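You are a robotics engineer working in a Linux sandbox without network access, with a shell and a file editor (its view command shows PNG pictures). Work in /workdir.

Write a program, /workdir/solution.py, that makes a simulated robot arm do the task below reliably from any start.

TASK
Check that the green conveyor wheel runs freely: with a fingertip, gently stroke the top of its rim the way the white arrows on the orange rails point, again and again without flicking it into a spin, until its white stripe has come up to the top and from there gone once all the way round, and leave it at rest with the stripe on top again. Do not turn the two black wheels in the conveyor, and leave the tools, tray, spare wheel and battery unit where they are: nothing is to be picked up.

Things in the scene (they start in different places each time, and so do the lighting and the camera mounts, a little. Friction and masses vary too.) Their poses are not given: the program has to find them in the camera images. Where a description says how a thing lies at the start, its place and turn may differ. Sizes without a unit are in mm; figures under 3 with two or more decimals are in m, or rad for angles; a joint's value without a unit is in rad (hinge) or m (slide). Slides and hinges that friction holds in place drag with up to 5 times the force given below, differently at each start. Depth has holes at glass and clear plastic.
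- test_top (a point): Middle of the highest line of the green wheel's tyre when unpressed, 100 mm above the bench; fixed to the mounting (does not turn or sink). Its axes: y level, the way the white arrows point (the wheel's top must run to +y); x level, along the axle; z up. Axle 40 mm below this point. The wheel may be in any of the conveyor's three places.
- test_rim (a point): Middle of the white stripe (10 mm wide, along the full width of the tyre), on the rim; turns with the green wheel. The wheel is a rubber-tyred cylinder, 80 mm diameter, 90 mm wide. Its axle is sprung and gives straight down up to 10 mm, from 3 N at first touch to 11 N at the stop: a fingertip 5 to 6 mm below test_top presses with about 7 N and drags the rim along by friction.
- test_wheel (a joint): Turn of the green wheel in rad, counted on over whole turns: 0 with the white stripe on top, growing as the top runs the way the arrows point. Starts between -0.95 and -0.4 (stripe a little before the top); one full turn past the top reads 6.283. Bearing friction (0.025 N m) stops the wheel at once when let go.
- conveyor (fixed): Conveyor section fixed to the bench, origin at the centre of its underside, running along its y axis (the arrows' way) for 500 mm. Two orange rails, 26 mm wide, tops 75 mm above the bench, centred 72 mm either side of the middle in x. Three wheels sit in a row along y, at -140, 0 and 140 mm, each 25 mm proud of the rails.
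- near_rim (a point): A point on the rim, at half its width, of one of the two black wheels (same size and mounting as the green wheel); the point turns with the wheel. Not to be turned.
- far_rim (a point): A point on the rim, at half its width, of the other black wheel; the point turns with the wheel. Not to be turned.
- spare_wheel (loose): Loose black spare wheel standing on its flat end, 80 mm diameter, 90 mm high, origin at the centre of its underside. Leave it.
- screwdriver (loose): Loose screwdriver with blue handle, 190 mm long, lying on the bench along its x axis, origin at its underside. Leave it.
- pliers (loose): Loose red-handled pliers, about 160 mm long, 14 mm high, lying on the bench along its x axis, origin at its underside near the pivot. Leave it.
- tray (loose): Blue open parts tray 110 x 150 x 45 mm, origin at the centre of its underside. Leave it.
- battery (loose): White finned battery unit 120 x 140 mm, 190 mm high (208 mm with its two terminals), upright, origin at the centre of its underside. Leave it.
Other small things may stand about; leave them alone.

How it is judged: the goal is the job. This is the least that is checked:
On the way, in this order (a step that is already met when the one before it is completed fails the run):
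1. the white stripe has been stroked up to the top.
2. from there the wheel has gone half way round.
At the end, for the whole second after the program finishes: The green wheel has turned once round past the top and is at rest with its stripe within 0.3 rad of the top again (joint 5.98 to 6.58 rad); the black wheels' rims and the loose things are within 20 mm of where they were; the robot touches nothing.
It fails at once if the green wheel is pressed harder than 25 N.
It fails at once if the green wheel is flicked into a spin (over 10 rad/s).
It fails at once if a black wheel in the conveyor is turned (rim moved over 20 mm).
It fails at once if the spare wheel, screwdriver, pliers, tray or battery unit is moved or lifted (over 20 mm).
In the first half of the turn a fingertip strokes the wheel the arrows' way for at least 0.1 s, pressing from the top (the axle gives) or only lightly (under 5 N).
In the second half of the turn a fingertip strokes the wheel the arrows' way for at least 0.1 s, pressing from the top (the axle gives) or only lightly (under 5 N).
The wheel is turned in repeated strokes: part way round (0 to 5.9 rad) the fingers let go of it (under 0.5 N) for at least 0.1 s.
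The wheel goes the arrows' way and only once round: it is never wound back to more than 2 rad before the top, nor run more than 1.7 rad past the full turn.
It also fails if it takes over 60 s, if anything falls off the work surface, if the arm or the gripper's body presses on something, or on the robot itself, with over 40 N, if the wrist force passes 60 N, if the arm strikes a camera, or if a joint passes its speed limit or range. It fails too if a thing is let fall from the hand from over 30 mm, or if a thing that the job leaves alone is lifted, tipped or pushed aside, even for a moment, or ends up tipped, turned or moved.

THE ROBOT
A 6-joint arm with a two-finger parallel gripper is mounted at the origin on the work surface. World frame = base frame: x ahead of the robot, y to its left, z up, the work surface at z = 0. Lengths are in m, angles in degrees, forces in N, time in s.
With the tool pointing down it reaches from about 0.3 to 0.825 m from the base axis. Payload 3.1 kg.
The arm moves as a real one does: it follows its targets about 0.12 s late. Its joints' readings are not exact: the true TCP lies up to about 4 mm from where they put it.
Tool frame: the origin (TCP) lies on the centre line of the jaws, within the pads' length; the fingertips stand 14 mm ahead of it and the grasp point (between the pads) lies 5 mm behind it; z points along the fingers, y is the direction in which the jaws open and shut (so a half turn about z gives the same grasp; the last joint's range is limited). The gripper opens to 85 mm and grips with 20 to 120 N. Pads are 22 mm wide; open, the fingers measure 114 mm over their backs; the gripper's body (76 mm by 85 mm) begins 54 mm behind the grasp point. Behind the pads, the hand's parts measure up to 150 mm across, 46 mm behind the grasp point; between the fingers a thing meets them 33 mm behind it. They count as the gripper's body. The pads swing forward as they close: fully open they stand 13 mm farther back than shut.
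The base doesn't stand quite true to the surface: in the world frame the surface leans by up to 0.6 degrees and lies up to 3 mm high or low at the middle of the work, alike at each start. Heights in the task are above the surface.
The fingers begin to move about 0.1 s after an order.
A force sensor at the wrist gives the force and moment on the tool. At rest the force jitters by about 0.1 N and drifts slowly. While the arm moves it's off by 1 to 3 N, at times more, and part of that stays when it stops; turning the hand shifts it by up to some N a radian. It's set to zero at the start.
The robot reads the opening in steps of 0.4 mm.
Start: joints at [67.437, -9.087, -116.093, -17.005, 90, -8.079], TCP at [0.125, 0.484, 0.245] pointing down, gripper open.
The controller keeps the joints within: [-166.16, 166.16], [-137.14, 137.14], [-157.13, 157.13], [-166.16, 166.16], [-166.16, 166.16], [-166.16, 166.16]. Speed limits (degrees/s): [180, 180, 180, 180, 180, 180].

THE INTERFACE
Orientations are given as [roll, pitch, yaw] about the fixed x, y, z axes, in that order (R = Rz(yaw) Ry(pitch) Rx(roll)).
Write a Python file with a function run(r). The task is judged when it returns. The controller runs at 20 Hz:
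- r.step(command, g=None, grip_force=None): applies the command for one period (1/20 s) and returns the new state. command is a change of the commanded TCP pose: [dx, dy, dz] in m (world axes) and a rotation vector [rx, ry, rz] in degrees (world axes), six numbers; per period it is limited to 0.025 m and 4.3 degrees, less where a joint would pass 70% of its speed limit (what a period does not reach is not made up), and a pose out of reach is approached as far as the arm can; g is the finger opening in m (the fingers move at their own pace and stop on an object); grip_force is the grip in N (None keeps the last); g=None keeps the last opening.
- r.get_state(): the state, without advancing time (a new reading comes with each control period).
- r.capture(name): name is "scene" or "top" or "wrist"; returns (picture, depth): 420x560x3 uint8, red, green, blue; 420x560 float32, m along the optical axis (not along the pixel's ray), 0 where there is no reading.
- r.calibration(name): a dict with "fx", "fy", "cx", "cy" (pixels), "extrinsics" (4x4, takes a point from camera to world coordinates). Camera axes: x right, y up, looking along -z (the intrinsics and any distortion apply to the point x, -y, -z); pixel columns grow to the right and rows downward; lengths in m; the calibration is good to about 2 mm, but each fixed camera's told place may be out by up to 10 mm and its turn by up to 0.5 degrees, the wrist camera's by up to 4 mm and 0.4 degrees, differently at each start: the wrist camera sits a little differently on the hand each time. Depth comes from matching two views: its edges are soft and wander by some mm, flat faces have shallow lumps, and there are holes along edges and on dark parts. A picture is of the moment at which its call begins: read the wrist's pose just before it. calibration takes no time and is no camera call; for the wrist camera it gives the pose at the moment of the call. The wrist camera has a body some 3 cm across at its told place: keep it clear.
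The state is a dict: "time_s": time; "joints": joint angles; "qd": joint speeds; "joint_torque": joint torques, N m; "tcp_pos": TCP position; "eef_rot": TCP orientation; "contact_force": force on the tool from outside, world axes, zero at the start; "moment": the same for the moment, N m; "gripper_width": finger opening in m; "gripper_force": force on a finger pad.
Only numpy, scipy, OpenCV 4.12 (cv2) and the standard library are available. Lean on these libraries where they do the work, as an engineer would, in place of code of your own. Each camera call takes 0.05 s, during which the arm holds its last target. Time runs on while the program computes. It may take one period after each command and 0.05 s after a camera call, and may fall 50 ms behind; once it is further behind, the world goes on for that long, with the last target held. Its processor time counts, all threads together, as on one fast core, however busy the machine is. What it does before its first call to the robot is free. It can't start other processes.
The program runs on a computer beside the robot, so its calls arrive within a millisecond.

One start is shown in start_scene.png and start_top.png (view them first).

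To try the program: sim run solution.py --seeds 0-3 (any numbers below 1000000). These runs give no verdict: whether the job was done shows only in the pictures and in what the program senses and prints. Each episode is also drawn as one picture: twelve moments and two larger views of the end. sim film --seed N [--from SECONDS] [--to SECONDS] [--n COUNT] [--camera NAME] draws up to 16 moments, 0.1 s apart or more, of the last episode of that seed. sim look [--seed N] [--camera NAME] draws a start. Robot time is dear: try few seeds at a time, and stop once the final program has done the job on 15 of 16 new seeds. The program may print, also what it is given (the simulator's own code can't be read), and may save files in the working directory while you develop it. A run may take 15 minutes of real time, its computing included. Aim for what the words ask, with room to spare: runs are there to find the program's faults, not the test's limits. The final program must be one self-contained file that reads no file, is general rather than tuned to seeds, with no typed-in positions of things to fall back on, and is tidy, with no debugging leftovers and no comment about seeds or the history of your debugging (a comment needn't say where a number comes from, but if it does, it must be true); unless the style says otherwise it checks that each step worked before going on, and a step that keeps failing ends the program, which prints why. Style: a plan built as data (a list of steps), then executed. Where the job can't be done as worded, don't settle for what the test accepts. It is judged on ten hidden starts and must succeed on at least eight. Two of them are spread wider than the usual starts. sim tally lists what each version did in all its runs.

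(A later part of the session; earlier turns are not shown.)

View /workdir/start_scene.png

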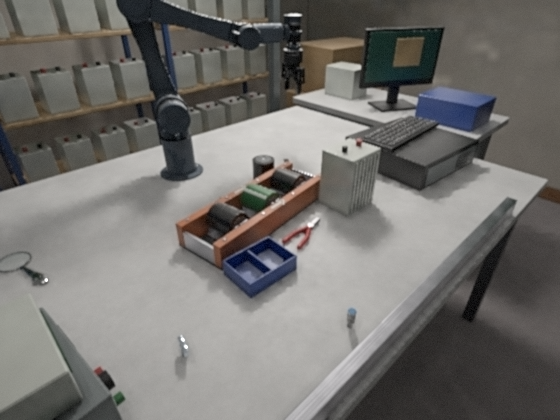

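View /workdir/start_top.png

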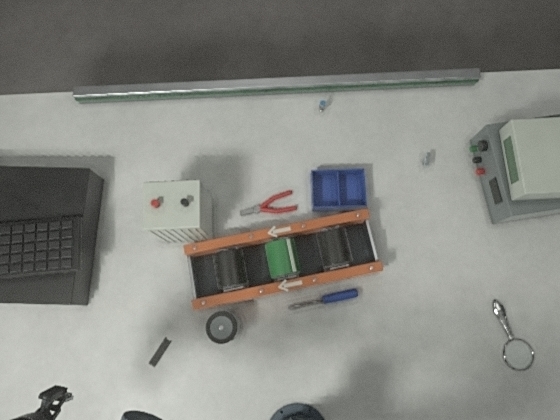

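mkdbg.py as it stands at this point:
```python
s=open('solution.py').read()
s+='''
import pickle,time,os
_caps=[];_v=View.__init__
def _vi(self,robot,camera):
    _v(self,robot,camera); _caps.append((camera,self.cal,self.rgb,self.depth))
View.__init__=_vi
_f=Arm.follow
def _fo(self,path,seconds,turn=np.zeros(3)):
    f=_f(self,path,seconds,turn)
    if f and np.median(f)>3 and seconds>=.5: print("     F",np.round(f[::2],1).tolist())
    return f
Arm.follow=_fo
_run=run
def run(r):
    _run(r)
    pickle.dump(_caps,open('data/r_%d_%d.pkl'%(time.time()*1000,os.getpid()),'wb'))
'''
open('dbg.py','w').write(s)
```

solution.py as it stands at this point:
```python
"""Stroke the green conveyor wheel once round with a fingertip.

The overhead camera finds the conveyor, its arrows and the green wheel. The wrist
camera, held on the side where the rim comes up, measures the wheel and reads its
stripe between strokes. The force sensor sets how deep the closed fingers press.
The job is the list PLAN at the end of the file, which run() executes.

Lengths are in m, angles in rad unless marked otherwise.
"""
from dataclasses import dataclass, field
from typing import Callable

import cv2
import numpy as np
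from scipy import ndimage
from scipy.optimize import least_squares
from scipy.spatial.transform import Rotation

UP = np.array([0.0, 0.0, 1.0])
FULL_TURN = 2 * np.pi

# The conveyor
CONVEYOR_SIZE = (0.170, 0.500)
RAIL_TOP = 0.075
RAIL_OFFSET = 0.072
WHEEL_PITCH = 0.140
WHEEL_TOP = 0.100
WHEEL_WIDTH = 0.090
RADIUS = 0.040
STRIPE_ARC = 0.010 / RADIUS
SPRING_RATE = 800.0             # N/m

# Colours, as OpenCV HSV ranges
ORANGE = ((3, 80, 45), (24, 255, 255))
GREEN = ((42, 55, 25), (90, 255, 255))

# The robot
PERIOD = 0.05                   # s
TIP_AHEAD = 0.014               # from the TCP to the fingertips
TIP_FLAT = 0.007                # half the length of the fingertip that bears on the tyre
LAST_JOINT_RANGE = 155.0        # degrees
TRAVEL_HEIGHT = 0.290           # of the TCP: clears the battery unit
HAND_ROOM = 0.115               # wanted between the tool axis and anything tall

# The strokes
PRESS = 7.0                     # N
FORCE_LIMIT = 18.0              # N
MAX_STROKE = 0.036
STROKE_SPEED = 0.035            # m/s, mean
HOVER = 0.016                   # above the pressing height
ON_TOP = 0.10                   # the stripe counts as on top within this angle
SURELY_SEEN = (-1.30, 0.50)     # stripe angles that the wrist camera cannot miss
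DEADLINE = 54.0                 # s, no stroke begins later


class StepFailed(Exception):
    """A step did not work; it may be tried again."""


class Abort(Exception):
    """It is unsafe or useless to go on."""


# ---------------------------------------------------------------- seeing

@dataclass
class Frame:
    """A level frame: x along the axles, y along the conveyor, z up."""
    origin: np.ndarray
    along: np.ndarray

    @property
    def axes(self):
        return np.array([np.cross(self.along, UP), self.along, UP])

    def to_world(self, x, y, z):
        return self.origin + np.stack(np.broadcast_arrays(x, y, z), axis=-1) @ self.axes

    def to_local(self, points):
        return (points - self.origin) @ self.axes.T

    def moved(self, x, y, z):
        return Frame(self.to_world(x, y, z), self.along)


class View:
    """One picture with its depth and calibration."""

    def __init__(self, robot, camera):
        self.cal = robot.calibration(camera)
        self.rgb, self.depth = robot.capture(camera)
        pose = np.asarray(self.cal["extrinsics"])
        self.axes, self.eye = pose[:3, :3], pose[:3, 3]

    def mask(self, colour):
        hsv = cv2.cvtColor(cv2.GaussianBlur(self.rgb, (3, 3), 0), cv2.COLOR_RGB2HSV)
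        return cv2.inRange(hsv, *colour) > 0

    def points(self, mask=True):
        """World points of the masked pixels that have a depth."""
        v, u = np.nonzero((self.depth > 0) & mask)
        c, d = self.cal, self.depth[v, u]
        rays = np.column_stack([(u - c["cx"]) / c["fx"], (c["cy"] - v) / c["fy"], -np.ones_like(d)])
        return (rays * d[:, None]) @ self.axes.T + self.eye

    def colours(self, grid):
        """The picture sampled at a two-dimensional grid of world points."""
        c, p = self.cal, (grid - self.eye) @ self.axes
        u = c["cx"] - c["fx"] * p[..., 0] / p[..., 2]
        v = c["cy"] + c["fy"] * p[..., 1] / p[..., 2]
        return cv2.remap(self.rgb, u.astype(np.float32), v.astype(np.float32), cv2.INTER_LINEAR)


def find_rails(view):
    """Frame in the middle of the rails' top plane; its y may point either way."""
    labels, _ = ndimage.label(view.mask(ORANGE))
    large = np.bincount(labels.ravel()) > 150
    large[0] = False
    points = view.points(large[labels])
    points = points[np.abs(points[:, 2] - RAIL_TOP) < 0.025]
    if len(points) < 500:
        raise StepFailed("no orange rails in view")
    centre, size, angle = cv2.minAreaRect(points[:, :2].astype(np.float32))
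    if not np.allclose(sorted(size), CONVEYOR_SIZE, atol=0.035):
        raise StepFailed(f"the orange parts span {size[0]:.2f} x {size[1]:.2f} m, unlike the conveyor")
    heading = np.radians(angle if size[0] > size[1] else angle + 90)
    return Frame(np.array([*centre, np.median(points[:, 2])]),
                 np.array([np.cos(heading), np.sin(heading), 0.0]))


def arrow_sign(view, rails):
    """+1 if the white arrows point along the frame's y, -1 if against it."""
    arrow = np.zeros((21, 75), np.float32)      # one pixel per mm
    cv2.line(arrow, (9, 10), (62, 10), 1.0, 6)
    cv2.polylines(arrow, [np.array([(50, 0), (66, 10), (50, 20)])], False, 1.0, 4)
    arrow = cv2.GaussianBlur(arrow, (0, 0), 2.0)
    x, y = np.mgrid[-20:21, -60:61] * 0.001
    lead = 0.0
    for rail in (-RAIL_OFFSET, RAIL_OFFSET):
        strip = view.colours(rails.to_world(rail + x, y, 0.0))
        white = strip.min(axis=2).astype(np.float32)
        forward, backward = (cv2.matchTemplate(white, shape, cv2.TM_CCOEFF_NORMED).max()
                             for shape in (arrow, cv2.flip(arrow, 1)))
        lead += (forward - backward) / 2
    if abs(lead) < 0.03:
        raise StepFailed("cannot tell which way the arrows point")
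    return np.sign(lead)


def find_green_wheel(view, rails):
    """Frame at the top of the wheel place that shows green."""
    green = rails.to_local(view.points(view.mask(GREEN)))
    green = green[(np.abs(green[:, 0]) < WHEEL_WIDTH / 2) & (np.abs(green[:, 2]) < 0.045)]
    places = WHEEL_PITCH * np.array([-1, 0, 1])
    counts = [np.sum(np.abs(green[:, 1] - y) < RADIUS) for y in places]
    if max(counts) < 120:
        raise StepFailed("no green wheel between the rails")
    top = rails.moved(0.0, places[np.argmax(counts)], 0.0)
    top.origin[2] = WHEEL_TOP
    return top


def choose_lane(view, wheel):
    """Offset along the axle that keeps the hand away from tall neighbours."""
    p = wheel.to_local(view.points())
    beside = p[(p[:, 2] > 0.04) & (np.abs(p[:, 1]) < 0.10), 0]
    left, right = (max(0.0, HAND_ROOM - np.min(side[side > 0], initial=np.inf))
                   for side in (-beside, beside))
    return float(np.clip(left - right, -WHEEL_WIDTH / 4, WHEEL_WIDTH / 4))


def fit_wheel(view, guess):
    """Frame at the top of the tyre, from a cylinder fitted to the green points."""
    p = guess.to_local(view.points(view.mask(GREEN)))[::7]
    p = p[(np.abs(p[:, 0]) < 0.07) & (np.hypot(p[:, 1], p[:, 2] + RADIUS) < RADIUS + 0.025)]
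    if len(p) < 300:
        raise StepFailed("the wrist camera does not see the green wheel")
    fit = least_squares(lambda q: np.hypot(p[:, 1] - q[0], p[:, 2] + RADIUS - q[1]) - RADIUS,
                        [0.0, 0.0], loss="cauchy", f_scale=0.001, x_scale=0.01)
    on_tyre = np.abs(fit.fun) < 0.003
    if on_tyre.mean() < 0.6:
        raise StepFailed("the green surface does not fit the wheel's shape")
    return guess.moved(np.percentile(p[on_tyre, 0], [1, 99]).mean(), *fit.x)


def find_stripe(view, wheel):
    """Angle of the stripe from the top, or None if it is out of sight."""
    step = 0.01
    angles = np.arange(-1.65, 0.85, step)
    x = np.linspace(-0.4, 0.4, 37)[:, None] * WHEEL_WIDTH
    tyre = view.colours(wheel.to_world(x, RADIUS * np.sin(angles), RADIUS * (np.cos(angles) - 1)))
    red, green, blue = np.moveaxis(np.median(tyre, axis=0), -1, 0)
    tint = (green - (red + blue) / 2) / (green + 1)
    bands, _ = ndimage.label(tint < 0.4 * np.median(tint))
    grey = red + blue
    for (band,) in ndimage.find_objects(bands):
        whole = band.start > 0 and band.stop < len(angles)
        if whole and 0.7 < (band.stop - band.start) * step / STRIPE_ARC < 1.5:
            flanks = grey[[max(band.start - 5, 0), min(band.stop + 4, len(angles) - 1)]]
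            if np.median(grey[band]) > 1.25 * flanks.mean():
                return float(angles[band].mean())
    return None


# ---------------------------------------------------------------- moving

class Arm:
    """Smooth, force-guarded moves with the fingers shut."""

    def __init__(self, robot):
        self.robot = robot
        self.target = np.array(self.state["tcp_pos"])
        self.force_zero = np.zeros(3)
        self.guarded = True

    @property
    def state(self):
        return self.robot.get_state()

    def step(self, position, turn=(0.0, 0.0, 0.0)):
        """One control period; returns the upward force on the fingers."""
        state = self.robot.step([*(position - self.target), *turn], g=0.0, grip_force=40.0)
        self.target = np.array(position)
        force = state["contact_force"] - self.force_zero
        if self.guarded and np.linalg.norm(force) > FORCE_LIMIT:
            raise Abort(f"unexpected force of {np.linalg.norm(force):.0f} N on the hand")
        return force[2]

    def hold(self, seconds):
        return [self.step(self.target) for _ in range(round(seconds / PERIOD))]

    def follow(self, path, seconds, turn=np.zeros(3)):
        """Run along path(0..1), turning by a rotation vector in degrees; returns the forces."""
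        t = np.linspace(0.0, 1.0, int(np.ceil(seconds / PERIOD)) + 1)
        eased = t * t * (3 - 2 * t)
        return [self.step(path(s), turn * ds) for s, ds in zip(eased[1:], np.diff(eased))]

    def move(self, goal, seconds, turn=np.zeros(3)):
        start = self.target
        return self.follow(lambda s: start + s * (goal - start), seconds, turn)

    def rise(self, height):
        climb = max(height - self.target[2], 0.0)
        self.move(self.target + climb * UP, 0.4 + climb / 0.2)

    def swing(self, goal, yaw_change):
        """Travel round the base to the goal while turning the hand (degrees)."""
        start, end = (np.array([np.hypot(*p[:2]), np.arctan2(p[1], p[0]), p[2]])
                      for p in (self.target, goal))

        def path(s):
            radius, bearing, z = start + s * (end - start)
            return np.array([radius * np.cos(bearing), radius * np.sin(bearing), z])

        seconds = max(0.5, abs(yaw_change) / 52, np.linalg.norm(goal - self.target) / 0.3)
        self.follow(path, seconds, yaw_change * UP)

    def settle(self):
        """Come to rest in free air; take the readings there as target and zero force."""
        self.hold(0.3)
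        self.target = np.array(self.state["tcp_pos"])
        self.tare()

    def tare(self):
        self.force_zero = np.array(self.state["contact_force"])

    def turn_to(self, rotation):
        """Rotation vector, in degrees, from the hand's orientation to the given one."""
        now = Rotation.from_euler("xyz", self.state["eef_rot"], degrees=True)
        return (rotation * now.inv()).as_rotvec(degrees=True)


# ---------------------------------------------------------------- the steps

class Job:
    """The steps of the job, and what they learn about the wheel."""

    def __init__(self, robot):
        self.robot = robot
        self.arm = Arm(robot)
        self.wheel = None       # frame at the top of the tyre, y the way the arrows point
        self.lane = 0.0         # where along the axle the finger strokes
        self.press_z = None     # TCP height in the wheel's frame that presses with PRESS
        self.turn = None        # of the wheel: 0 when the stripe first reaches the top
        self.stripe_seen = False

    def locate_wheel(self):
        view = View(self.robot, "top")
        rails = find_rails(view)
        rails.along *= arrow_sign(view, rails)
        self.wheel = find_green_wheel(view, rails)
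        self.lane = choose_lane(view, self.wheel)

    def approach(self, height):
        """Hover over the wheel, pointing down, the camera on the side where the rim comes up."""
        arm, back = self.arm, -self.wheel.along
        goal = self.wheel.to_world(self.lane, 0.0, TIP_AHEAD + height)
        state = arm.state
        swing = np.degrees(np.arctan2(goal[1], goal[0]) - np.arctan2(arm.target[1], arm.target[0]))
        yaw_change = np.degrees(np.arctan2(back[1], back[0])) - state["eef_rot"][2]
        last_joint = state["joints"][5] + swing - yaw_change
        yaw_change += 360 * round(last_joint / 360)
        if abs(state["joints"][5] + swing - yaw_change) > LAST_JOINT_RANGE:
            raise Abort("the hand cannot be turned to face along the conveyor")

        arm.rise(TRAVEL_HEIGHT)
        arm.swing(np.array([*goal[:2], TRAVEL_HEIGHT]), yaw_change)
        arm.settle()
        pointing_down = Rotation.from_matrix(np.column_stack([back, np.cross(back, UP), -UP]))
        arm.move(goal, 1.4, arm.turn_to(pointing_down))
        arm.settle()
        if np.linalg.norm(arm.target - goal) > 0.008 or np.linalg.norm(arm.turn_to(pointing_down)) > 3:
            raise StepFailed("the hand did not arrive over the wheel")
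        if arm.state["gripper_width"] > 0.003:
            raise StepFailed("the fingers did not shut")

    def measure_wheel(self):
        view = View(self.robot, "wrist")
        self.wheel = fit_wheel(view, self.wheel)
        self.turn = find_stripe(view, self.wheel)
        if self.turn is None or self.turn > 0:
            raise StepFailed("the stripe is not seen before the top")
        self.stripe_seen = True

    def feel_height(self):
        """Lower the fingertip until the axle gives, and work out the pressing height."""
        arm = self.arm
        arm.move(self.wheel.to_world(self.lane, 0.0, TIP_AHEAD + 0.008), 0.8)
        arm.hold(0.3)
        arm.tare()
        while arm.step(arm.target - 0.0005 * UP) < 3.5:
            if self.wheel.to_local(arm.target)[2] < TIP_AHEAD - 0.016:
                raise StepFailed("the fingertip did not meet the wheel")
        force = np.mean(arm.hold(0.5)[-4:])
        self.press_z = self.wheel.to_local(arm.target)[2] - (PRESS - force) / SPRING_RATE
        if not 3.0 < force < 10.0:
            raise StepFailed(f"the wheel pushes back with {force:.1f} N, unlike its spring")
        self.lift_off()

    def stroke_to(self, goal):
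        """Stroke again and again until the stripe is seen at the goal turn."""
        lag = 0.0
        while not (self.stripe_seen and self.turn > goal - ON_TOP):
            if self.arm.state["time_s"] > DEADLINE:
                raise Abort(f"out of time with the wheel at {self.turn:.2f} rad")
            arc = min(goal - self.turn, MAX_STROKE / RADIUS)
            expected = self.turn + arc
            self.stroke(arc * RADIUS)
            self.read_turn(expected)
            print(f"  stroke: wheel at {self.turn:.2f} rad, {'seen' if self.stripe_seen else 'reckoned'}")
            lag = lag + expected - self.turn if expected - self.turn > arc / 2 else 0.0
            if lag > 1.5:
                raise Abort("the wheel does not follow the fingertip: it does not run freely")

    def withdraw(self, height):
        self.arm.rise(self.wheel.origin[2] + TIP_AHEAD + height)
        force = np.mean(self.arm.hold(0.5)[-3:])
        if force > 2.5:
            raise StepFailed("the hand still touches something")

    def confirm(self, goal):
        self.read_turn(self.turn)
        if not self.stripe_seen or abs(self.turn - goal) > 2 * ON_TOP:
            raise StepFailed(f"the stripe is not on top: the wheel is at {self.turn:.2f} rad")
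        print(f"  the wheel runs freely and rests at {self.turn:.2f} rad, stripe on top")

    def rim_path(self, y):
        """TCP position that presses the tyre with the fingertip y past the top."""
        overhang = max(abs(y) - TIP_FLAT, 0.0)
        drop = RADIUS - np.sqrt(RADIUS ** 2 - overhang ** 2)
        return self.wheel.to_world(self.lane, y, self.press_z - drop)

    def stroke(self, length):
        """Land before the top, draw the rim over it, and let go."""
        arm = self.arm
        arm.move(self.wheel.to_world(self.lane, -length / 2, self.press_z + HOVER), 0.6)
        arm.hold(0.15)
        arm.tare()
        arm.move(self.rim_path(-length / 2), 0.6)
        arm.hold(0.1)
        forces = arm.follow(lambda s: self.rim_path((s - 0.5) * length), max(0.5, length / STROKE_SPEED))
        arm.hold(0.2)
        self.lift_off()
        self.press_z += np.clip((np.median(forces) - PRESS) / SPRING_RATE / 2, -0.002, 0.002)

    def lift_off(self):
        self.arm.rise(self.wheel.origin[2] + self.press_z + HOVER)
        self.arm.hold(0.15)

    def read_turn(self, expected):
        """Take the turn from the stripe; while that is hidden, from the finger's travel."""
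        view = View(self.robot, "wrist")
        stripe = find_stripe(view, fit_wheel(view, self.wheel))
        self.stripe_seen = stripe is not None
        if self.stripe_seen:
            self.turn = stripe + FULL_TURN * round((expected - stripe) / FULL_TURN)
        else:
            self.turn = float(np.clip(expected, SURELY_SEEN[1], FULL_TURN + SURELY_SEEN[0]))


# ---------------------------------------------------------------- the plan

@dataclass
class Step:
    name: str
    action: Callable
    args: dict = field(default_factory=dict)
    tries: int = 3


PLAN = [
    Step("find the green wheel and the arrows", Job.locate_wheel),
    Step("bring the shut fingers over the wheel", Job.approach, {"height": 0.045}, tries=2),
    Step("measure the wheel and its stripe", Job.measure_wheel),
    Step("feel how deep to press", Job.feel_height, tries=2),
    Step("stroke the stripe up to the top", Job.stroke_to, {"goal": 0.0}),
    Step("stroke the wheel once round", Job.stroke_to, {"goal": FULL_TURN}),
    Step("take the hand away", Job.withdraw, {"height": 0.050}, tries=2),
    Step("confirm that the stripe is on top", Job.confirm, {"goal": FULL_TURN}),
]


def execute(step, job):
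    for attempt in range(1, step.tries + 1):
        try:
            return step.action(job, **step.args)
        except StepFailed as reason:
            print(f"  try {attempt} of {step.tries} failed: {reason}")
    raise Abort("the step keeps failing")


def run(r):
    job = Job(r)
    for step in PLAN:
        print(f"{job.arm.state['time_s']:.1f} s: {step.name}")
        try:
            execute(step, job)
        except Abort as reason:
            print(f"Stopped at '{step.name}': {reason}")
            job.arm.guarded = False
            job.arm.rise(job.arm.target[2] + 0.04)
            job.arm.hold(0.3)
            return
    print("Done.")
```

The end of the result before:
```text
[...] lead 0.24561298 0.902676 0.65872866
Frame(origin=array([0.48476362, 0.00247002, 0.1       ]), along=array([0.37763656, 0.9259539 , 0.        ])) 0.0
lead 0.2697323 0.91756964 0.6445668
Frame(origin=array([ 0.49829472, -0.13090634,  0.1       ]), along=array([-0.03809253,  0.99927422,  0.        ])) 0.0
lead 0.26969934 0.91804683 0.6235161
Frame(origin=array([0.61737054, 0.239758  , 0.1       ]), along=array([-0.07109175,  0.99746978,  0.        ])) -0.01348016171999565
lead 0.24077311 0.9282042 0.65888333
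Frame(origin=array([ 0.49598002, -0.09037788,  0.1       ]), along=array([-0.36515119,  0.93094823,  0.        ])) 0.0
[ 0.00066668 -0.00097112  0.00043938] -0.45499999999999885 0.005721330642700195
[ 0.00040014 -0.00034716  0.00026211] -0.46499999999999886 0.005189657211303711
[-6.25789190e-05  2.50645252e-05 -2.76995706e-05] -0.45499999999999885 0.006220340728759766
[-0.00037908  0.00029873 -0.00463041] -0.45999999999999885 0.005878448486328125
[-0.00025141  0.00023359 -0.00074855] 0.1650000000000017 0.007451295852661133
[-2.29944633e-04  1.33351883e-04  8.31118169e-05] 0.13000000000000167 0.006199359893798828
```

```bash
cd /workdir; python3 - <<'E'
s=open('solution.py').read()
s=s.replace('''        lag = 0.0
        while''','''        self.read_turn()
        lag = 0.0
        while''')
s=s.replace('''            expected = self.turn + arc
            self.stroke(arc * RADIUS)
            self.read_turn(expected)
''','''            self.stroke(arc * RADIUS)
            self.turn = expected = self.turn + arc
            self.read_turn()
''')
s=s.replace("self.read_turn(self.turn)","self.read_turn()").replace("def read_turn(self, expected):","def read_turn(self):")
s=s.replace("Take the turn from the stripe; while that is hidden, from the finger's travel.","Correct the reckoned turn by the stripe, or by its being out of sight.")
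s=s.replace("round((expected - stripe)","round((self.turn - stripe)").replace("np.clip(expected,","np.clip(self.turn,")
open('solution.py','w').write(s)
E
python3 mkdbg.py; sim run dbg.py --seeds 0-1
```

```text
seed 0: ran (35.7 s)
  peaks (forces smoothed over 0.04 s; joint_speed as a share of its limit): {'wrist_N': 8.88, 'joint_speed': 0.22}
  printed:
    0.0 s: find the green wheel and the arrows
    0.1 s: bring the shut fingers over the wheel
    6.4 s: measure the wheel and its stripe
    6.5 s: feel how deep to press
    9.9 s: stroke the stripe up to the top
         F [5.1, 5.6, 6.3, 6.0, 6.4, 5.8]
      stroke: wheel at -0.08 rad, seen
    12.8 s: stroke the wheel once round
         F [6.4, 6.8, 6.9, 6.9, 8.2, 7.4, 7.4, 8.2, 7.8, 7.5, 8.1]
      stroke: wheel at 0.82 rad, reckoned
         F [6.4, 5.7, 5.9, 6.6, 6.4, 7.5, 7.5, 6.8, 7.3, 7.2, 7.6]
      stroke: wheel at 1.72 rad, reckoned
         F [7.0, 6.5, 6.6, 6.7, 7.7, 7.9, 7.9, 8.1, 8.5, 8.5, 7.5]
      stroke: wheel at 2.62 rad, reckoned
         F [6.4, 5.8, 6.1, 6.5, 6.8, 6.9, 7.6, 7.3, 7.5, 7.2, 7.0]
      stroke: wheel at 3.52 rad, reckoned
         F [7.2, 7.0, 6.9, 7.9, 8.6, 8.3, 7.3, 8.8, 8.8, 8.4, 8.9]
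      stroke: wheel at 5.45 rad, seen
         F [6.6, 6.7, 6.7, 7.1, 7.2, 6.9, 7.1, 7.4, 7.4, 7.4]
      stroke: wheel at 6.32 rad, seen
    33.2 s: take the hand away
    34.4 s: confirm that the stripe is on top
      the wheel runs freely and rests at 6.32 rad, stripe on top
    Done.
seed 1: ran (41.35 s)
  peaks (forces smoothed over 0.04 s; joint_speed as a share of its limit): {'wrist_N': 8.8, 'joint_speed': 0.25}
  printed:
    0.0 s: find the green wheel and the arrows
    0.1 s: bring the shut fingers over the wheel
    5.8 s: measure the wheel and its stripe
    5.9 s: feel how deep to press
    9.4 s: stroke the stripe up to the top
         F [5.7, 5.9, 5.9, 6.0, 5.6, 6.5, 6.8, 6.3, 7.2]
      stroke: wheel at -0.10 rad, seen
         F [6.3, 6.3, 6.4, 5.9, 6.1]
      stroke: wheel at -0.00 rad, seen
    15.6 s: stroke the wheel once round
         F [6.1, 5.3, 5.7, 5.9, 6.9, 7.6, 7.0, 7.5, 8.0, 8.2, 8.3]
      stroke: wheel at 0.89 rad, reckoned
         F [5.4, 5.1, 5.9, 5.9, 6.2, 7.1, 7.0, 6.4, 7.4, 7.9, 7.5]
      stroke: wheel at 1.79 rad, reckoned
         F [6.6, 5.8, 6.2, 7.8, 7.8, 7.2, 7.5, 7.4, 7.6, 7.6, 7.8]
      stroke: wheel at 2.69 rad, reckoned
         F [6.6, 6.2, 7.0, 6.8, 7.6, 7.6, 7.5, 7.8, 8.3, 8.1, 8.2]
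      stroke: wheel at 3.59 rad, reckoned
         F [6.4, 6.9, 6.4, 6.4, 6.2, 7.6, 7.7, 8.7, 8.7, 7.9, 8.7]
      stroke: wheel at 4.49 rad, reckoned
         F [5.4, 5.7, 6.1, 5.8, 6.9, 6.7, 6.8, 7.1, 6.5, 7.3, 7.4]
      stroke: wheel at 6.06 rad, seen
         F [5.8, 6.1, 6.2, 6.4, 6.6]
      stroke: wheel at 6.21 rad, seen
    38.9 s: take the hand away
    40.0 s: confirm that the stripe is on top
      the wheel runs freely and rests at 6.21 rad, stripe on top
    Done.
seed 0 drawn, picture: /workdir/pics/film_11_0.png
seed 1 drawn, picture: /workdir/pics/film_11_1.png
2 run
```

```bash
cd /workdir; cat > v2.py <<'E'
import pickle,glob,cv2,numpy as np,sys
rows=[]
for f in sorted(glob.glob('data/r_*.pkl'))[-2:]:
    c=[x[2][40:340,60:460,::-1] for x in pickle.load(open(f,'rb')) if x[0]=='wrist']
    c=[cv2.resize(x,None,fx=.6,fy=.6,interpolation=cv2.INTER_AREA) for x in c]
    c+=[c[0]*0]*(14-len(c)); rows+=[np.hstack(c[:7]),np.hstack(c[7:14])]
cv2.imwrite('pics/w.png',np.vstack(rows))
E
python3 v2.py
```

View /workdir/pics/w.png

View /workdir/pics/film_11_1.png

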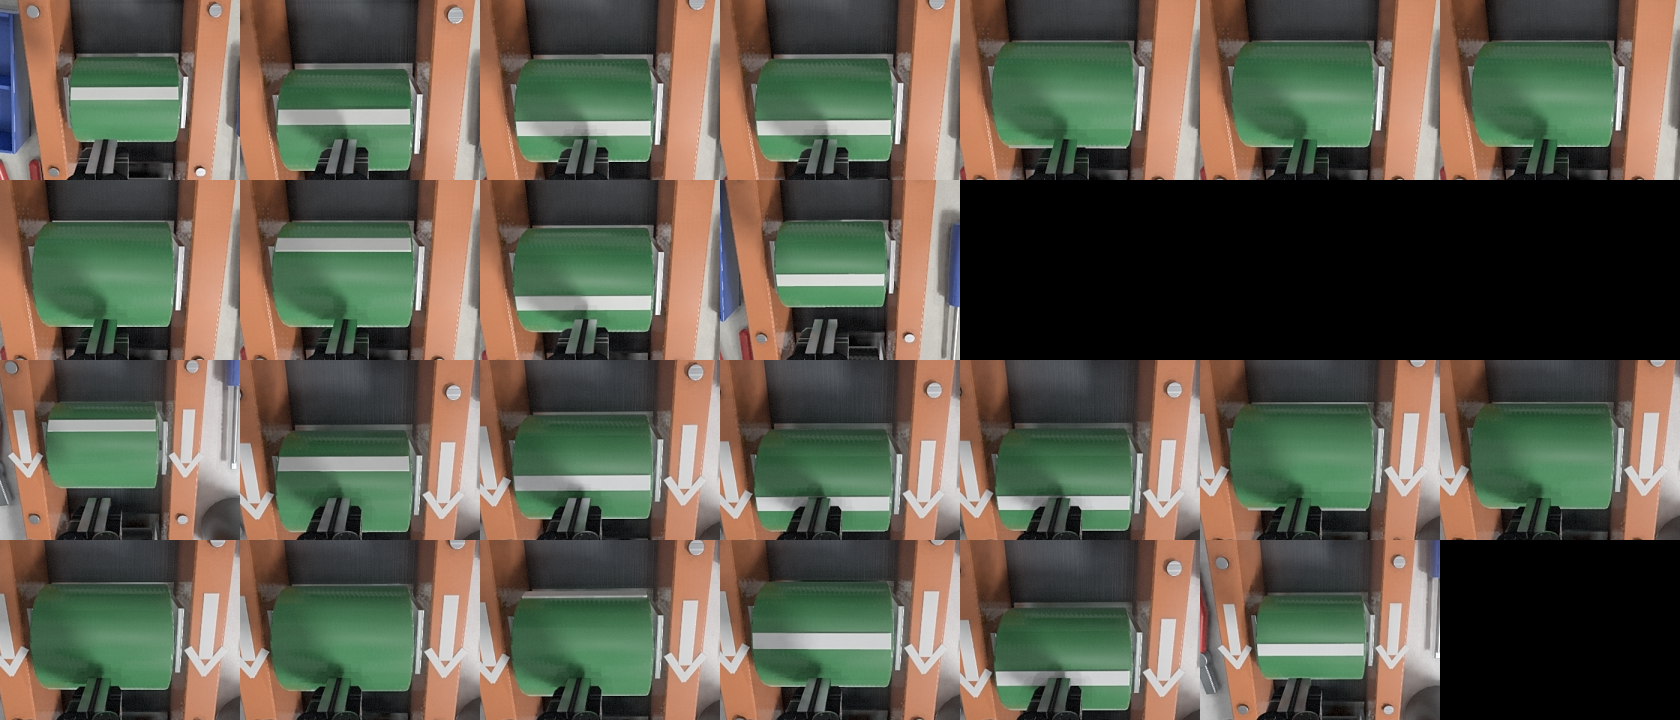

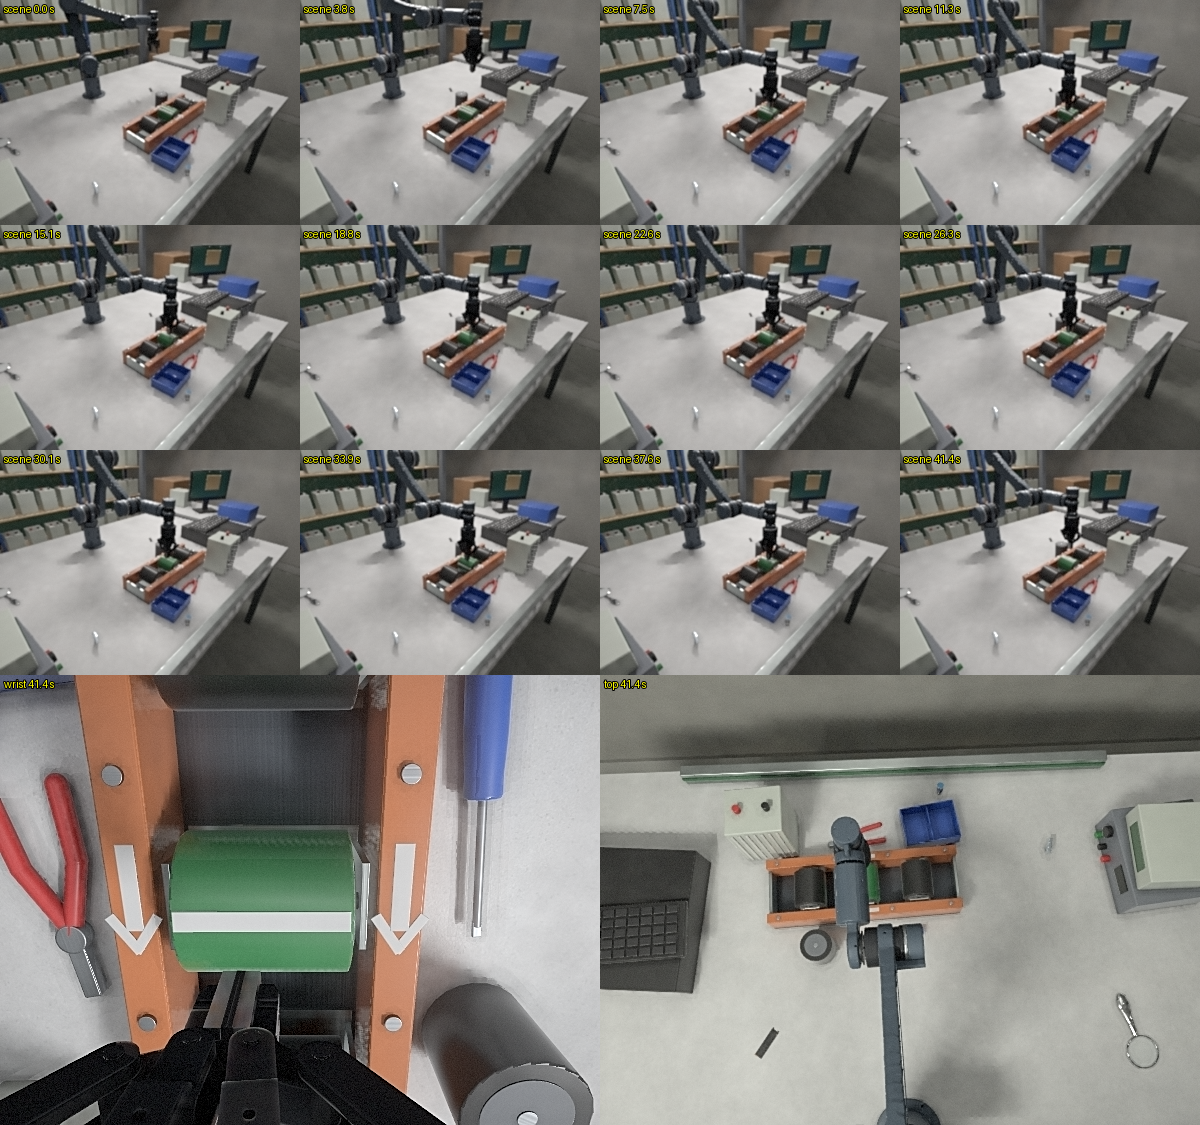

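```bash
cd /workdir; cp solution.py tr.py; cat >> tr.py <<'E'

def trace(job):
    arm=job.arm; st=Arm.step; n=[0]
    def step(self,p,turn=(0,0,0)):
        f=st(self,p,turn); n[0]+=1
        if n[0]%3==0:
            s=self.state; v=View(job.robot,'wrist'); w=fit_wheel(v,job.wheel); a=find_stripe(v,w)
            print((job.wheel.to_local(p)*1e3).round(1)[1:],(job.wheel.to_local(s['tcp_pos'])*1e3).round(1)[1:],((s['contact_force']-self.force_zero)@job.wheel.axes.T).round(1),(job.wheel.to_local(w.origin)*1e3).round(1)[1:],a and round(a,2))
        return f
    Arm.step=step
    job.stroke(.036)
    Arm.step=st
    for i in range(6):
        job.stroke(.036); v=View(job.robot,'wrist'); print(find_stripe(v,fit_wheel(v,job.wheel)))
def trace2(job):
    arm=job.arm; st=Arm.step; n=[0]
    def step(self,p,turn=(0,0,0)):
        f=st(self,p,turn); n[0]+=1
        if n[0]%2==0:
            s=self.state
            print((job.wheel.to_local(p)*1e3).round(1)[1:],(job.wheel.to_local(s['tcp_pos'])*1e3).round(1)[1:],((s['contact_force']-self.force_zero)@job.wheel.axes.T).round(1))
        return f
    Arm.step=step
    job.stroke(.036);job.stroke(.036)
PLAN[4:]=[Step('t',trace),Step('t',trace2)]
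E
sim run tr.py --seeds 0
```

```text
seed 0: ran (42.75 s)
  peaks (forces smoothed over 0.04 s; joint_speed as a share of its limit): {'wrist_N': 8.89, 'joint_speed': 0.22}
  printed:
    0.0 s: find the green wheel and the arrows
    0.1 s: bring the shut fingers over the wheel
    6.4 s: measure the wheel and its stripe
    6.5 s: feel how deep to press
    9.9 s: t
    [-2.8 22.5] [-0.3 21.2] [-0.4  0.5 -0.2] [0.1 0.1] -0.46
    [-9.  22.5] [-4.3 21.8] [-0.9  0.2 -0. ] [0.1 0.1] -0.46
    [-15.2  22.5] [-10.9  22.3] [-0.5  0.7 -0.4] [0.2 0.1] -0.46
    [-18.   22.5] [-16.4  22.6] [ 0.3 -0.3  0.4] [0.1 0.1] -0.46
    [-18.   22.5] [-18.   22.7] [-0.2  0.  -0. ] [0.2 0.1] -0.46
    [-18.   19.8] [-18.1  22.7] [-0.   0.  -0.1] [0.2 0.1] -0.46
    [-18.   13.8] [-18.2  22.3] [0.1 0.2 0.7] [0.2 0.1] -0.46
    [-18.    7.7] [-18.1  13.2] [ 0.3 -0.6 -0.8] [0.2 0.1] -0.46
    [-18.   5.] [-18.1   7.3] [-2.2 -0.4  5.3] [ 0.3 -2.5] -0.46
    [-17.8   5.1] [-18.1   5.7] [-3.3 -0.7  6.3] [ 0.3 -4.1] -0.46
    [-14.6   5.8] [-18.1   5.7] [-3.4 -0.6  6.2] [ 0.3 -4.1] -0.46
    [-8.7  6.5] [-16.7   5.8] [-3.7 -2.5  6.5] [ 0.3 -4.4] -0.43
    [-1.3  6.5] [-10.2   5.8] [-3.6 -2.1  7.6] [ 0.2 -5.3] -0.26
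    [6.3 6.5] [-2.5  6. ] [-0.7 -1.2  7.2] [ 0.2 -5.2] -0.05
    [12.8  6.1] [4.9 6.3] [ 2.  -1.5  7. ] [ 0.2 -5.1] 0.14
    [17.1  5.2] [11.1  5.6] [ 4.7 -0.7  7.2] [ 0.2 -5.3] 0.3
    [18.  5.] [16.3  4.8] [4.5 1.8 6.8] [ 0.1 -5.2] 0.44
    [18.  5.] [18.7  4.7] [4.8 1.1 6.9] [ 0.1 -4.7] 0.51
    [18.   8.8] [20.8  4.7] [5.1 0.7 5.5] [ 0.1 -4. ] 0.6
    [18.  16.4] [22.3  6.6] [3.7 1.2 4. ] [ 0.1 -1.6] None
    [18. 22.] [21.5 12.5] [-0.7  0.3 -0.4] [0.1 0.1] None
    [18.  22.5] [20.6 20.3] [ 0.1 -0.  -0.2] [0.1 0.1] None
    None
    None
    None
    None
    -0.20999999999999866
    None
    34.8 s: t
    [15.3 21.6] [19.5 20.1] [0.2 0.5 0.2]
    [ 8.7 21.7] [16.3 20.6] [ 0.5 -0.2  0.1]
    [ 0.  21.8] [ 9.7 21.6] [ 0.6 -0.2 -0.4]
    [-8.7 21.9] [ 1.1 22.5] [ 1.8 -1.4  0.2]
    [-15.3  22. ] [-7.6 23.3] [ 0.4 -1.3  1. ]
    [-18.  22.] [-15.3  23.8] [ 0.8 -0.5  1.3]
    [-18.  22.] [-21.9  23.4] [ 0.3 -1.3  0.3]
    [-18.   21.6] [-22.5  22.7] [ 0.7  0.1 -0.1]
    [-18.   19.2] [-20.8  22. ] [ 0.4  0.7 -0.4]
    [-18.   15.4] [-20.3  20.9] [-0.1  0.4 -0.4]
    [-18.  11.] [-19.5  17.9] [-0.3  0.8 -0.4]
    [-18.    7.2] [-18.8  12.8] [ 0.1  0.9 -0.2]
    [-18.    4.8] [-18.6   8.8] [-2.4  0.4  3.9]
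    [-18.    4.4] [-18.8   6.1] [-3.8 -0.2  5.4]
    [-17.8   4.5] [-19.6   5.2] [-4.2 -0.3  5.8]
    [-16.   5.] [-21.1   5.1] [-4.5 -2.7  5.9]
    [-12.8   5.6] [-19.9   5.1] [-4.4 -3.7  5.8]
    [-8.7  6. ] [-17.    5.2] [-3.5 -2.7  6.7]
    [-3.8  6. ] [-12.9   5.2] [-3.9 -2.3  6.5]
    [1.3 6. ] [-7.9  5.3] [-3.6 -1.   6.9]
    [6.3 6. ] [-2.7  5.4] [-1.9 -1.4  7.5]
    [10.9  5.8] [2.3 5.6] [ 0.5 -0.2  7.1]
    [14.6  5.3] [6.9 5.6] [ 3.3 -1.2  7.4]
    [17.1  4.7] [10.9  5.1] [ 3.3 -0.2  7.5]
    [18.   4.4] [13.8  4.6] [4.  0.2 7.6]
    [18.   4.4] [17.   4.2] [4.1 1.1 7.1]
    [18.   4.4] [18.8  4.1] [4.5 1.1 6.3]
    [18.   6.3] [21.2  4.1] [5.3 0.9 5.3]
    [18.  10.6] [22.8  4.1] [3.3 2.7 5.6]
    [18.  15.8] [22.9  6.3] [5.2 2.5 3.7]
    [18.  20.2] [22.5  8.8] [-0.5 -0.4 -0.5]
    [18. 22.] [22.1 13.6] [1.1 0.3 0.5]
    [18. 22.] [21.7 18.3] [ 0.   0.2 -0.4]
    [17.3 22. ] [20.6 19.7] [-0.   0.3 -0.5]
    [12.4 22. ] [18.8 20.4] [-0.1  0.2 -0.1]
    [ 4.5 22. ] [13.7 21.2] [ 0.2  0.6 -0. ]
    [-4.5 22. ] [ 5.7 22.1] [ 0.4  0.7 -0.3]
    [-12.4  22. ] [-3.2 22.9] [-0.5 -0.3  0. ]
    [-17.3  22. ] [-11.5  23.5] [ 0.   0.2 -0.9]
    [-18.  22.] [-18.8  23.8] [ 0.6  1.  -0.4]
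    [-18.  22.] [-24.   22.8] [ 0.2  0.5 -0.4]
    [-18.   20.7] [-21.4  22.2] [ 0.3  0.6 -0.1]
    [-18.   17.4] [-20.5  21.3] [-0.2 -0.  -0.3]
    [-18.   13.2] [-19.9  20.4] [-0.1  0.3  0.4]
    [-18.   9.] [-19.1  15.4] [-0.8  0.1 -0.3]
    [-18.    5.7] [-18.6  10.4] [-0.7  0.   0.2]
    [-18.    4.4] [-18.8   7.3] [-3.6 -0.9  5.6]
    [-18.    4.4] [-19.1   5.5] [-3.8 -0.6  5.9]
    [-17.1   4.7] [-20.3   5.1] [-4.1 -0.4  6.3]
    [-14.6   5.3] [-20.7   5.2] [-4.2 -3.2  6.2]
    [-10.9   5.8] [-18.7   5.2] [-4.1 -3.5  6.7]
    [-6.3  6. ] [-15.1   5.3] [-4.2 -2.6  7. ]
    [-1.3  6. ] [-10.5   5.3] [-4.3 -1.4  7.4]
    [3.8 6. ] [-5.3  5.4] [-2.7 -1.5  7.4]
    [8.7 5.9] [-0.2  5.6] [-1.3 -1.6  8.2]
    [12.8  5.5] [4.6 5.7] [ 1.9 -1.1  7.3]
    [16.  5.] [9.  5.3] [ 4.6 -0.6  6.9]
    [17.8  4.5] [12.5  4.8] [4.7 0.3 7.9]
    [18.   4.4] [15.1  4.4] [ 4.4 -0.5  7.7]
    [18.   4.4] [17.8  4.1] [4.  0.5 7.3]
    [18.   4.9] [19.7  4.1] [4.3 0.7 6.9]
    [18.   8.2] [22.2  4.1] [3.7 0.5 5.7]
    [18.  13.2] [22.8  4.7] [5.4 1.5 4.4]
    [18.  18.2] [22.8  7.9] [2.7 1.4 3.1]
    [18.  21.5] [22.2 10.4] [-0.1 -0.5 -1.2]
    [18. 22.] [21.7 16.5] [0.3 0.1 0. ]
    [18. 22.] [21.2 19.2] [ 0.6 -0.1 -0.5]
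    Done.
seed 0 drawn, picture: /workdir/pics/film_12_0.png
1 run
```

```bash
cd /workdir; python3 - <<'E'
s=open('solution.py').read()
def rep(a,b):
    global s
    assert s.count(a)==1,a
    s=s.replace(a,b)
rep("MAX_STROKE = 0.036\n","MAX_STROKE = 0.034\nFINE_ARC = 0.45                 # a longer stroke may overrun, so it aims short of the goal\n")
rep("ON_TOP = 0.10 ","ON_TOP = 0.08 ")
rep("            arc = min(goal - self.turn, MAX_STROKE / RADIUS)\n","""            left = goal - self.turn
            arc = left if left < FINE_ARC else min(0.8 * left, MAX_STROKE / RADIUS)
""")
rep("> 2 * ON_TOP","> 3 * ON_TOP")
rep('''"""Land before the top, draw the rim over it, and let go."""
        arm = self.arm
        arm.move(self.wheel.to_world(self.lane, -length / 2, self.press_z + HOVER), 0.6)
        arm.hold(0.15)
''','''"""Land before the top, draw the rim over it, let go, and come back."""
        arm = self.arm
        self.hover_at(-length / 2)
''')
rep('''        self.lift_off()
        self.press_z += np.clip((np.median(forces) - PRESS) / SPRING_RATE / 2, -0.002, 0.002)
''','''        self.lift_off()
        self.hover_at(-MAX_STROKE / 2)
        self.press_z += np.clip((np.median(forces) - PRESS) / SPRING_RATE / 2, -0.002, 0.002)
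''')
rep('''        self.arm.rise(self.wheel.origin[2] + self.press_z + HOVER)
        self.arm.hold(0.15)
''','''        self.arm.rise(self.wheel.origin[2] + self.press_z + HOVER)
        self.arm.hold(0.1)

    def hover_at(self, y):
        goal = self.wheel.to_world(self.lane, y, self.press_z + HOVER)
        distance = np.linalg.norm(goal - self.arm.target)
        if distance > 0.002:
            self.arm.move(goal, 0.25 + distance / 0.1)
            self.arm.hold(0.2)
''')
open('solution.py','w').write(s)
E
python3 mkdbg.py; rm data/r_*; sim run dbg.py --seeds 2-5
```

```text
seed 2: ran (58.5 s)
  peaks (forces smoothed over 0.04 s; joint_speed as a share of its limit): {'wrist_N': 9.66, 'joint_speed': 0.23}
  printed:
    0.0 s: find the green wheel and the arrows
    0.1 s: bring the shut fingers over the wheel
    6.0 s: measure the wheel and its stripe
    6.0 s: feel how deep to press
    9.2 s: stroke the stripe up to the top
         F [5.5, 5.8, 6.3, 7.3, 8.2, 9.1]
      stroke: wheel at 0.50 rad, reckoned
         F [5.9, 6.1, 6.1, 7.0, 7.6]
      stroke: wheel at -0.55 rad, seen
         F [6.1, 6.2, 6.7, 7.7, 7.1, 9.1]
      stroke: wheel at -0.14 rad, seen
         F [5.7, 5.9, 6.0, 6.0, 6.1]
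      stroke: wheel at 0.50 rad, reckoned
         F [5.8, 6.3, 7.1, 7.7, 7.0]
      stroke: wheel at -0.53 rad, seen
         F [6.6, 6.8, 6.8, 7.9, 8.4]
      stroke: wheel at -0.19 rad, seen
         F [6.6, 6.8, 6.9, 6.8, 6.9]
      stroke: wheel at 0.50 rad, reckoned
         F [6.1, 6.5, 6.8, 7.7, 6.8]
      stroke: wheel at -0.57 rad, seen
         F [6.5, 6.8, 7.6, 7.0, 9.2, 10.2]
      stroke: wheel at 0.50 rad, reckoned
         F [6.7, 7.2, 8.3, 8.1, 7.5]
      stroke: wheel at -0.57 rad, seen
         F [6.3, 6.6, 6.8, 7.7, 8.5, 8.7]
      stroke: wheel at -0.14 rad, seen
         F [5.7, 5.8, 6.0, 5.8, 6.1]
      stroke: wheel at 0.50 rad, reckoned
         F [5.2, 5.4, 6.6, 6.7, 6.3]
      stroke: wheel at -0.53 rad, seen
         F [7.2, 7.6, 7.5, 8.5, 9.4]
      stroke: wheel at -0.17 rad, seen
    Stopped at 'stroke the stripe up to the top': out of time with the wheel at -0.17 rad
seed 3: ran (35.0 s)
  peaks (forces smoothed over 0.04 s; joint_speed as a share of its limit): {'wrist_N': 9.78, 'joint_speed': 0.26}
  printed:
    0.0 s: find the green wheel and the arrows
    0.1 s: bring the shut fingers over the wheel
    5.8 s: measure the wheel and its stripe
    5.8 s: feel how deep to press
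    9.2 s: stroke the stripe up to the top
         F [5.8, 5.8, 5.9, 6.6, 7.1, 7.4]
      stroke: wheel at -0.30 rad, seen
         F [5.3, 5.4, 5.3, 6.0, 6.4]
      stroke: wheel at -0.29 rad, seen
         F [6.1, 6.1, 6.5, 6.7, 7.3]
      stroke: wheel at -0.28 rad, seen
         F [5.5, 5.7, 6.3, 6.4, 6.9]
      stroke: wheel at -0.29 rad, seen
         F [6.8, 6.8, 7.1, 7.2, 8.0]
      stroke: wheel at -0.28 rad, seen
         F [6.3, 6.2, 6.5, 7.3, 7.6]
      stroke: wheel at -0.29 rad, seen
         F [6.2, 6.4, 6.7, 7.2, 7.5]
      stroke: wheel at -0.26 rad, seen
    Stopped at 'stroke the stripe up to the top': the wheel does not follow the fingertip: it does not run freely
seed 4: ran (48.55 s)
  peaks (forces smoothed over 0.04 s; joint_speed as a share of its limit): {'wrist_N': 9.42, 'joint_speed': 0.25}
  printed:
    0.0 s: find the green wheel and the arrows
    0.1 s: bring the shut fingers over the wheel
    6.3 s: measure the wheel and its stripe
    6.4 s: feel how deep to press
    9.3 s: stroke the stripe up to the top
         F [6.2, 6.4, 7.1, 8.0, 8.3, 8.2]
      stroke: wheel at -0.21 rad, seen
         F [5.2, 5.7, 5.6, 6.2, 7.1]
      stroke: wheel at -0.03 rad, seen
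    16.1 s: stroke the wheel once round
         F [6.3, 6.5, 6.7, 7.6, 7.4, 7.4, 7.9, 7.6, 7.8, 8.5]
      stroke: wheel at 0.82 rad, reckoned
         F [6.1, 6.3, 6.7, 6.4, 7.5, 7.2, 7.4, 7.0, 7.0, 8.4]
      stroke: wheel at 1.67 rad, reckoned
         F [5.8, 6.1, 7.0, 6.5, 7.1, 7.5, 7.0, 7.4, 7.2, 7.4]
      stroke: wheel at 2.52 rad, reckoned
         F [6.1, 6.4, 6.6, 7.2, 7.5, 7.1, 7.8, 7.5, 8.3, 8.4]
      stroke: wheel at 3.37 rad, reckoned
         F [5.7, 5.8, 6.2, 6.9, 7.0, 8.6, 7.3, 6.7, 7.1, 8.2]
      stroke: wheel at 4.22 rad, reckoned
         F [5.9, 6.2, 6.0, 6.5, 6.5, 6.4, 7.5, 7.0, 6.6, 8.1]
      stroke: wheel at 4.98 rad, seen
         F [5.4, 5.7, 5.8, 6.0, 7.5, 7.7, 6.8, 6.7, 7.5, 7.1]
      stroke: wheel at 5.86 rad, seen
         F [5.5, 6.1, 6.0, 6.6, 7.1]
      stroke: wheel at 4.98 rad, reckoned
         F [6.0, 6.1, 5.8, 6.7, 7.0, 8.0, 6.5, 7.2, 7.8, 8.2]
      stroke: wheel at 4.98 rad, reckoned
    Stopped at 'stroke the wheel once round': the wheel does not follow the fingertip: it does not run freely
seed 5: ran (58.45 s)
  peaks (forces smoothed over 0.04 s; joint_speed as a share of its limit): {'wrist_N': 8.9, 'joint_speed': 0.24}
  printed:
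    0.0 s: find the green wheel and the arrows
    0.1 s: bring the shut fingers over the wheel
    5.8 s: measure the wheel and its stripe
    5.9 s: feel how deep to press
    9.0 s: stroke the stripe up to the top
         F [4.7, 5.0, 5.6, 6.4, 7.0, 7.5, 7.9]
      stroke: wheel at -0.12 rad, seen
         F [6.7, 6.7, 6.6, 6.7, 7.0]
      stroke: wheel at 0.50 rad, reckoned
         F [6.4, 7.1, 6.6, 5.7, 6.6]
      stroke: wheel at -0.57 rad, seen
         F [5.7, 5.6, 5.9, 6.8, 8.1, 8.6]
      stroke: wheel at -0.13 rad, seen
         F [6.9, 6.9, 7.1, 7.1, 7.0]
      stroke: wheel at 0.50 rad, reckoned
         F [6.7, 7.0, 7.9, 7.3, 7.5]
      stroke: wheel at -0.59 rad, seen
         F [5.8, 6.0, 6.3, 6.8, 7.8, 8.6]
      stroke: wheel at -0.13 rad, seen
         F [6.6, 6.8, 6.8, 6.6, 7.0]
      stroke: wheel at 0.50 rad, reckoned
         F [7.0, 7.2, 8.1, 7.8, 8.4]
      stroke: wheel at -0.60 rad, seen
         F [5.3, 5.7, 6.1, 6.0, 7.7, 7.5]
      stroke: wheel at -0.15 rad, seen
         F [6.8, 6.8, 7.0, 6.7, 7.0]
      stroke: wheel at 0.50 rad, reckoned
         F [7.0, 7.2, 7.5, 7.8, 7.8]
      stroke: wheel at -0.56 rad, seen
         F [5.5, 5.7, 5.9, 6.8, 7.3, 8.4]
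      stroke: wheel at -0.12 rad, seen
         F [6.5, 6.7, 6.6, 6.7, 6.6]
      stroke: wheel at -0.11 rad, seen
    Stopped at 'stroke the stripe up to the top': out of time with the wheel at -0.11 rad
seed 2 drawn, picture: /workdir/pics/film_16_2.png
seed 3 drawn, picture: /workdir/pics/film_16_3.png
seed 4 drawn, picture: /workdir/pics/film_16_4.png
seed 5 drawn, picture: /workdir/pics/film_16_5.png
4 run
```

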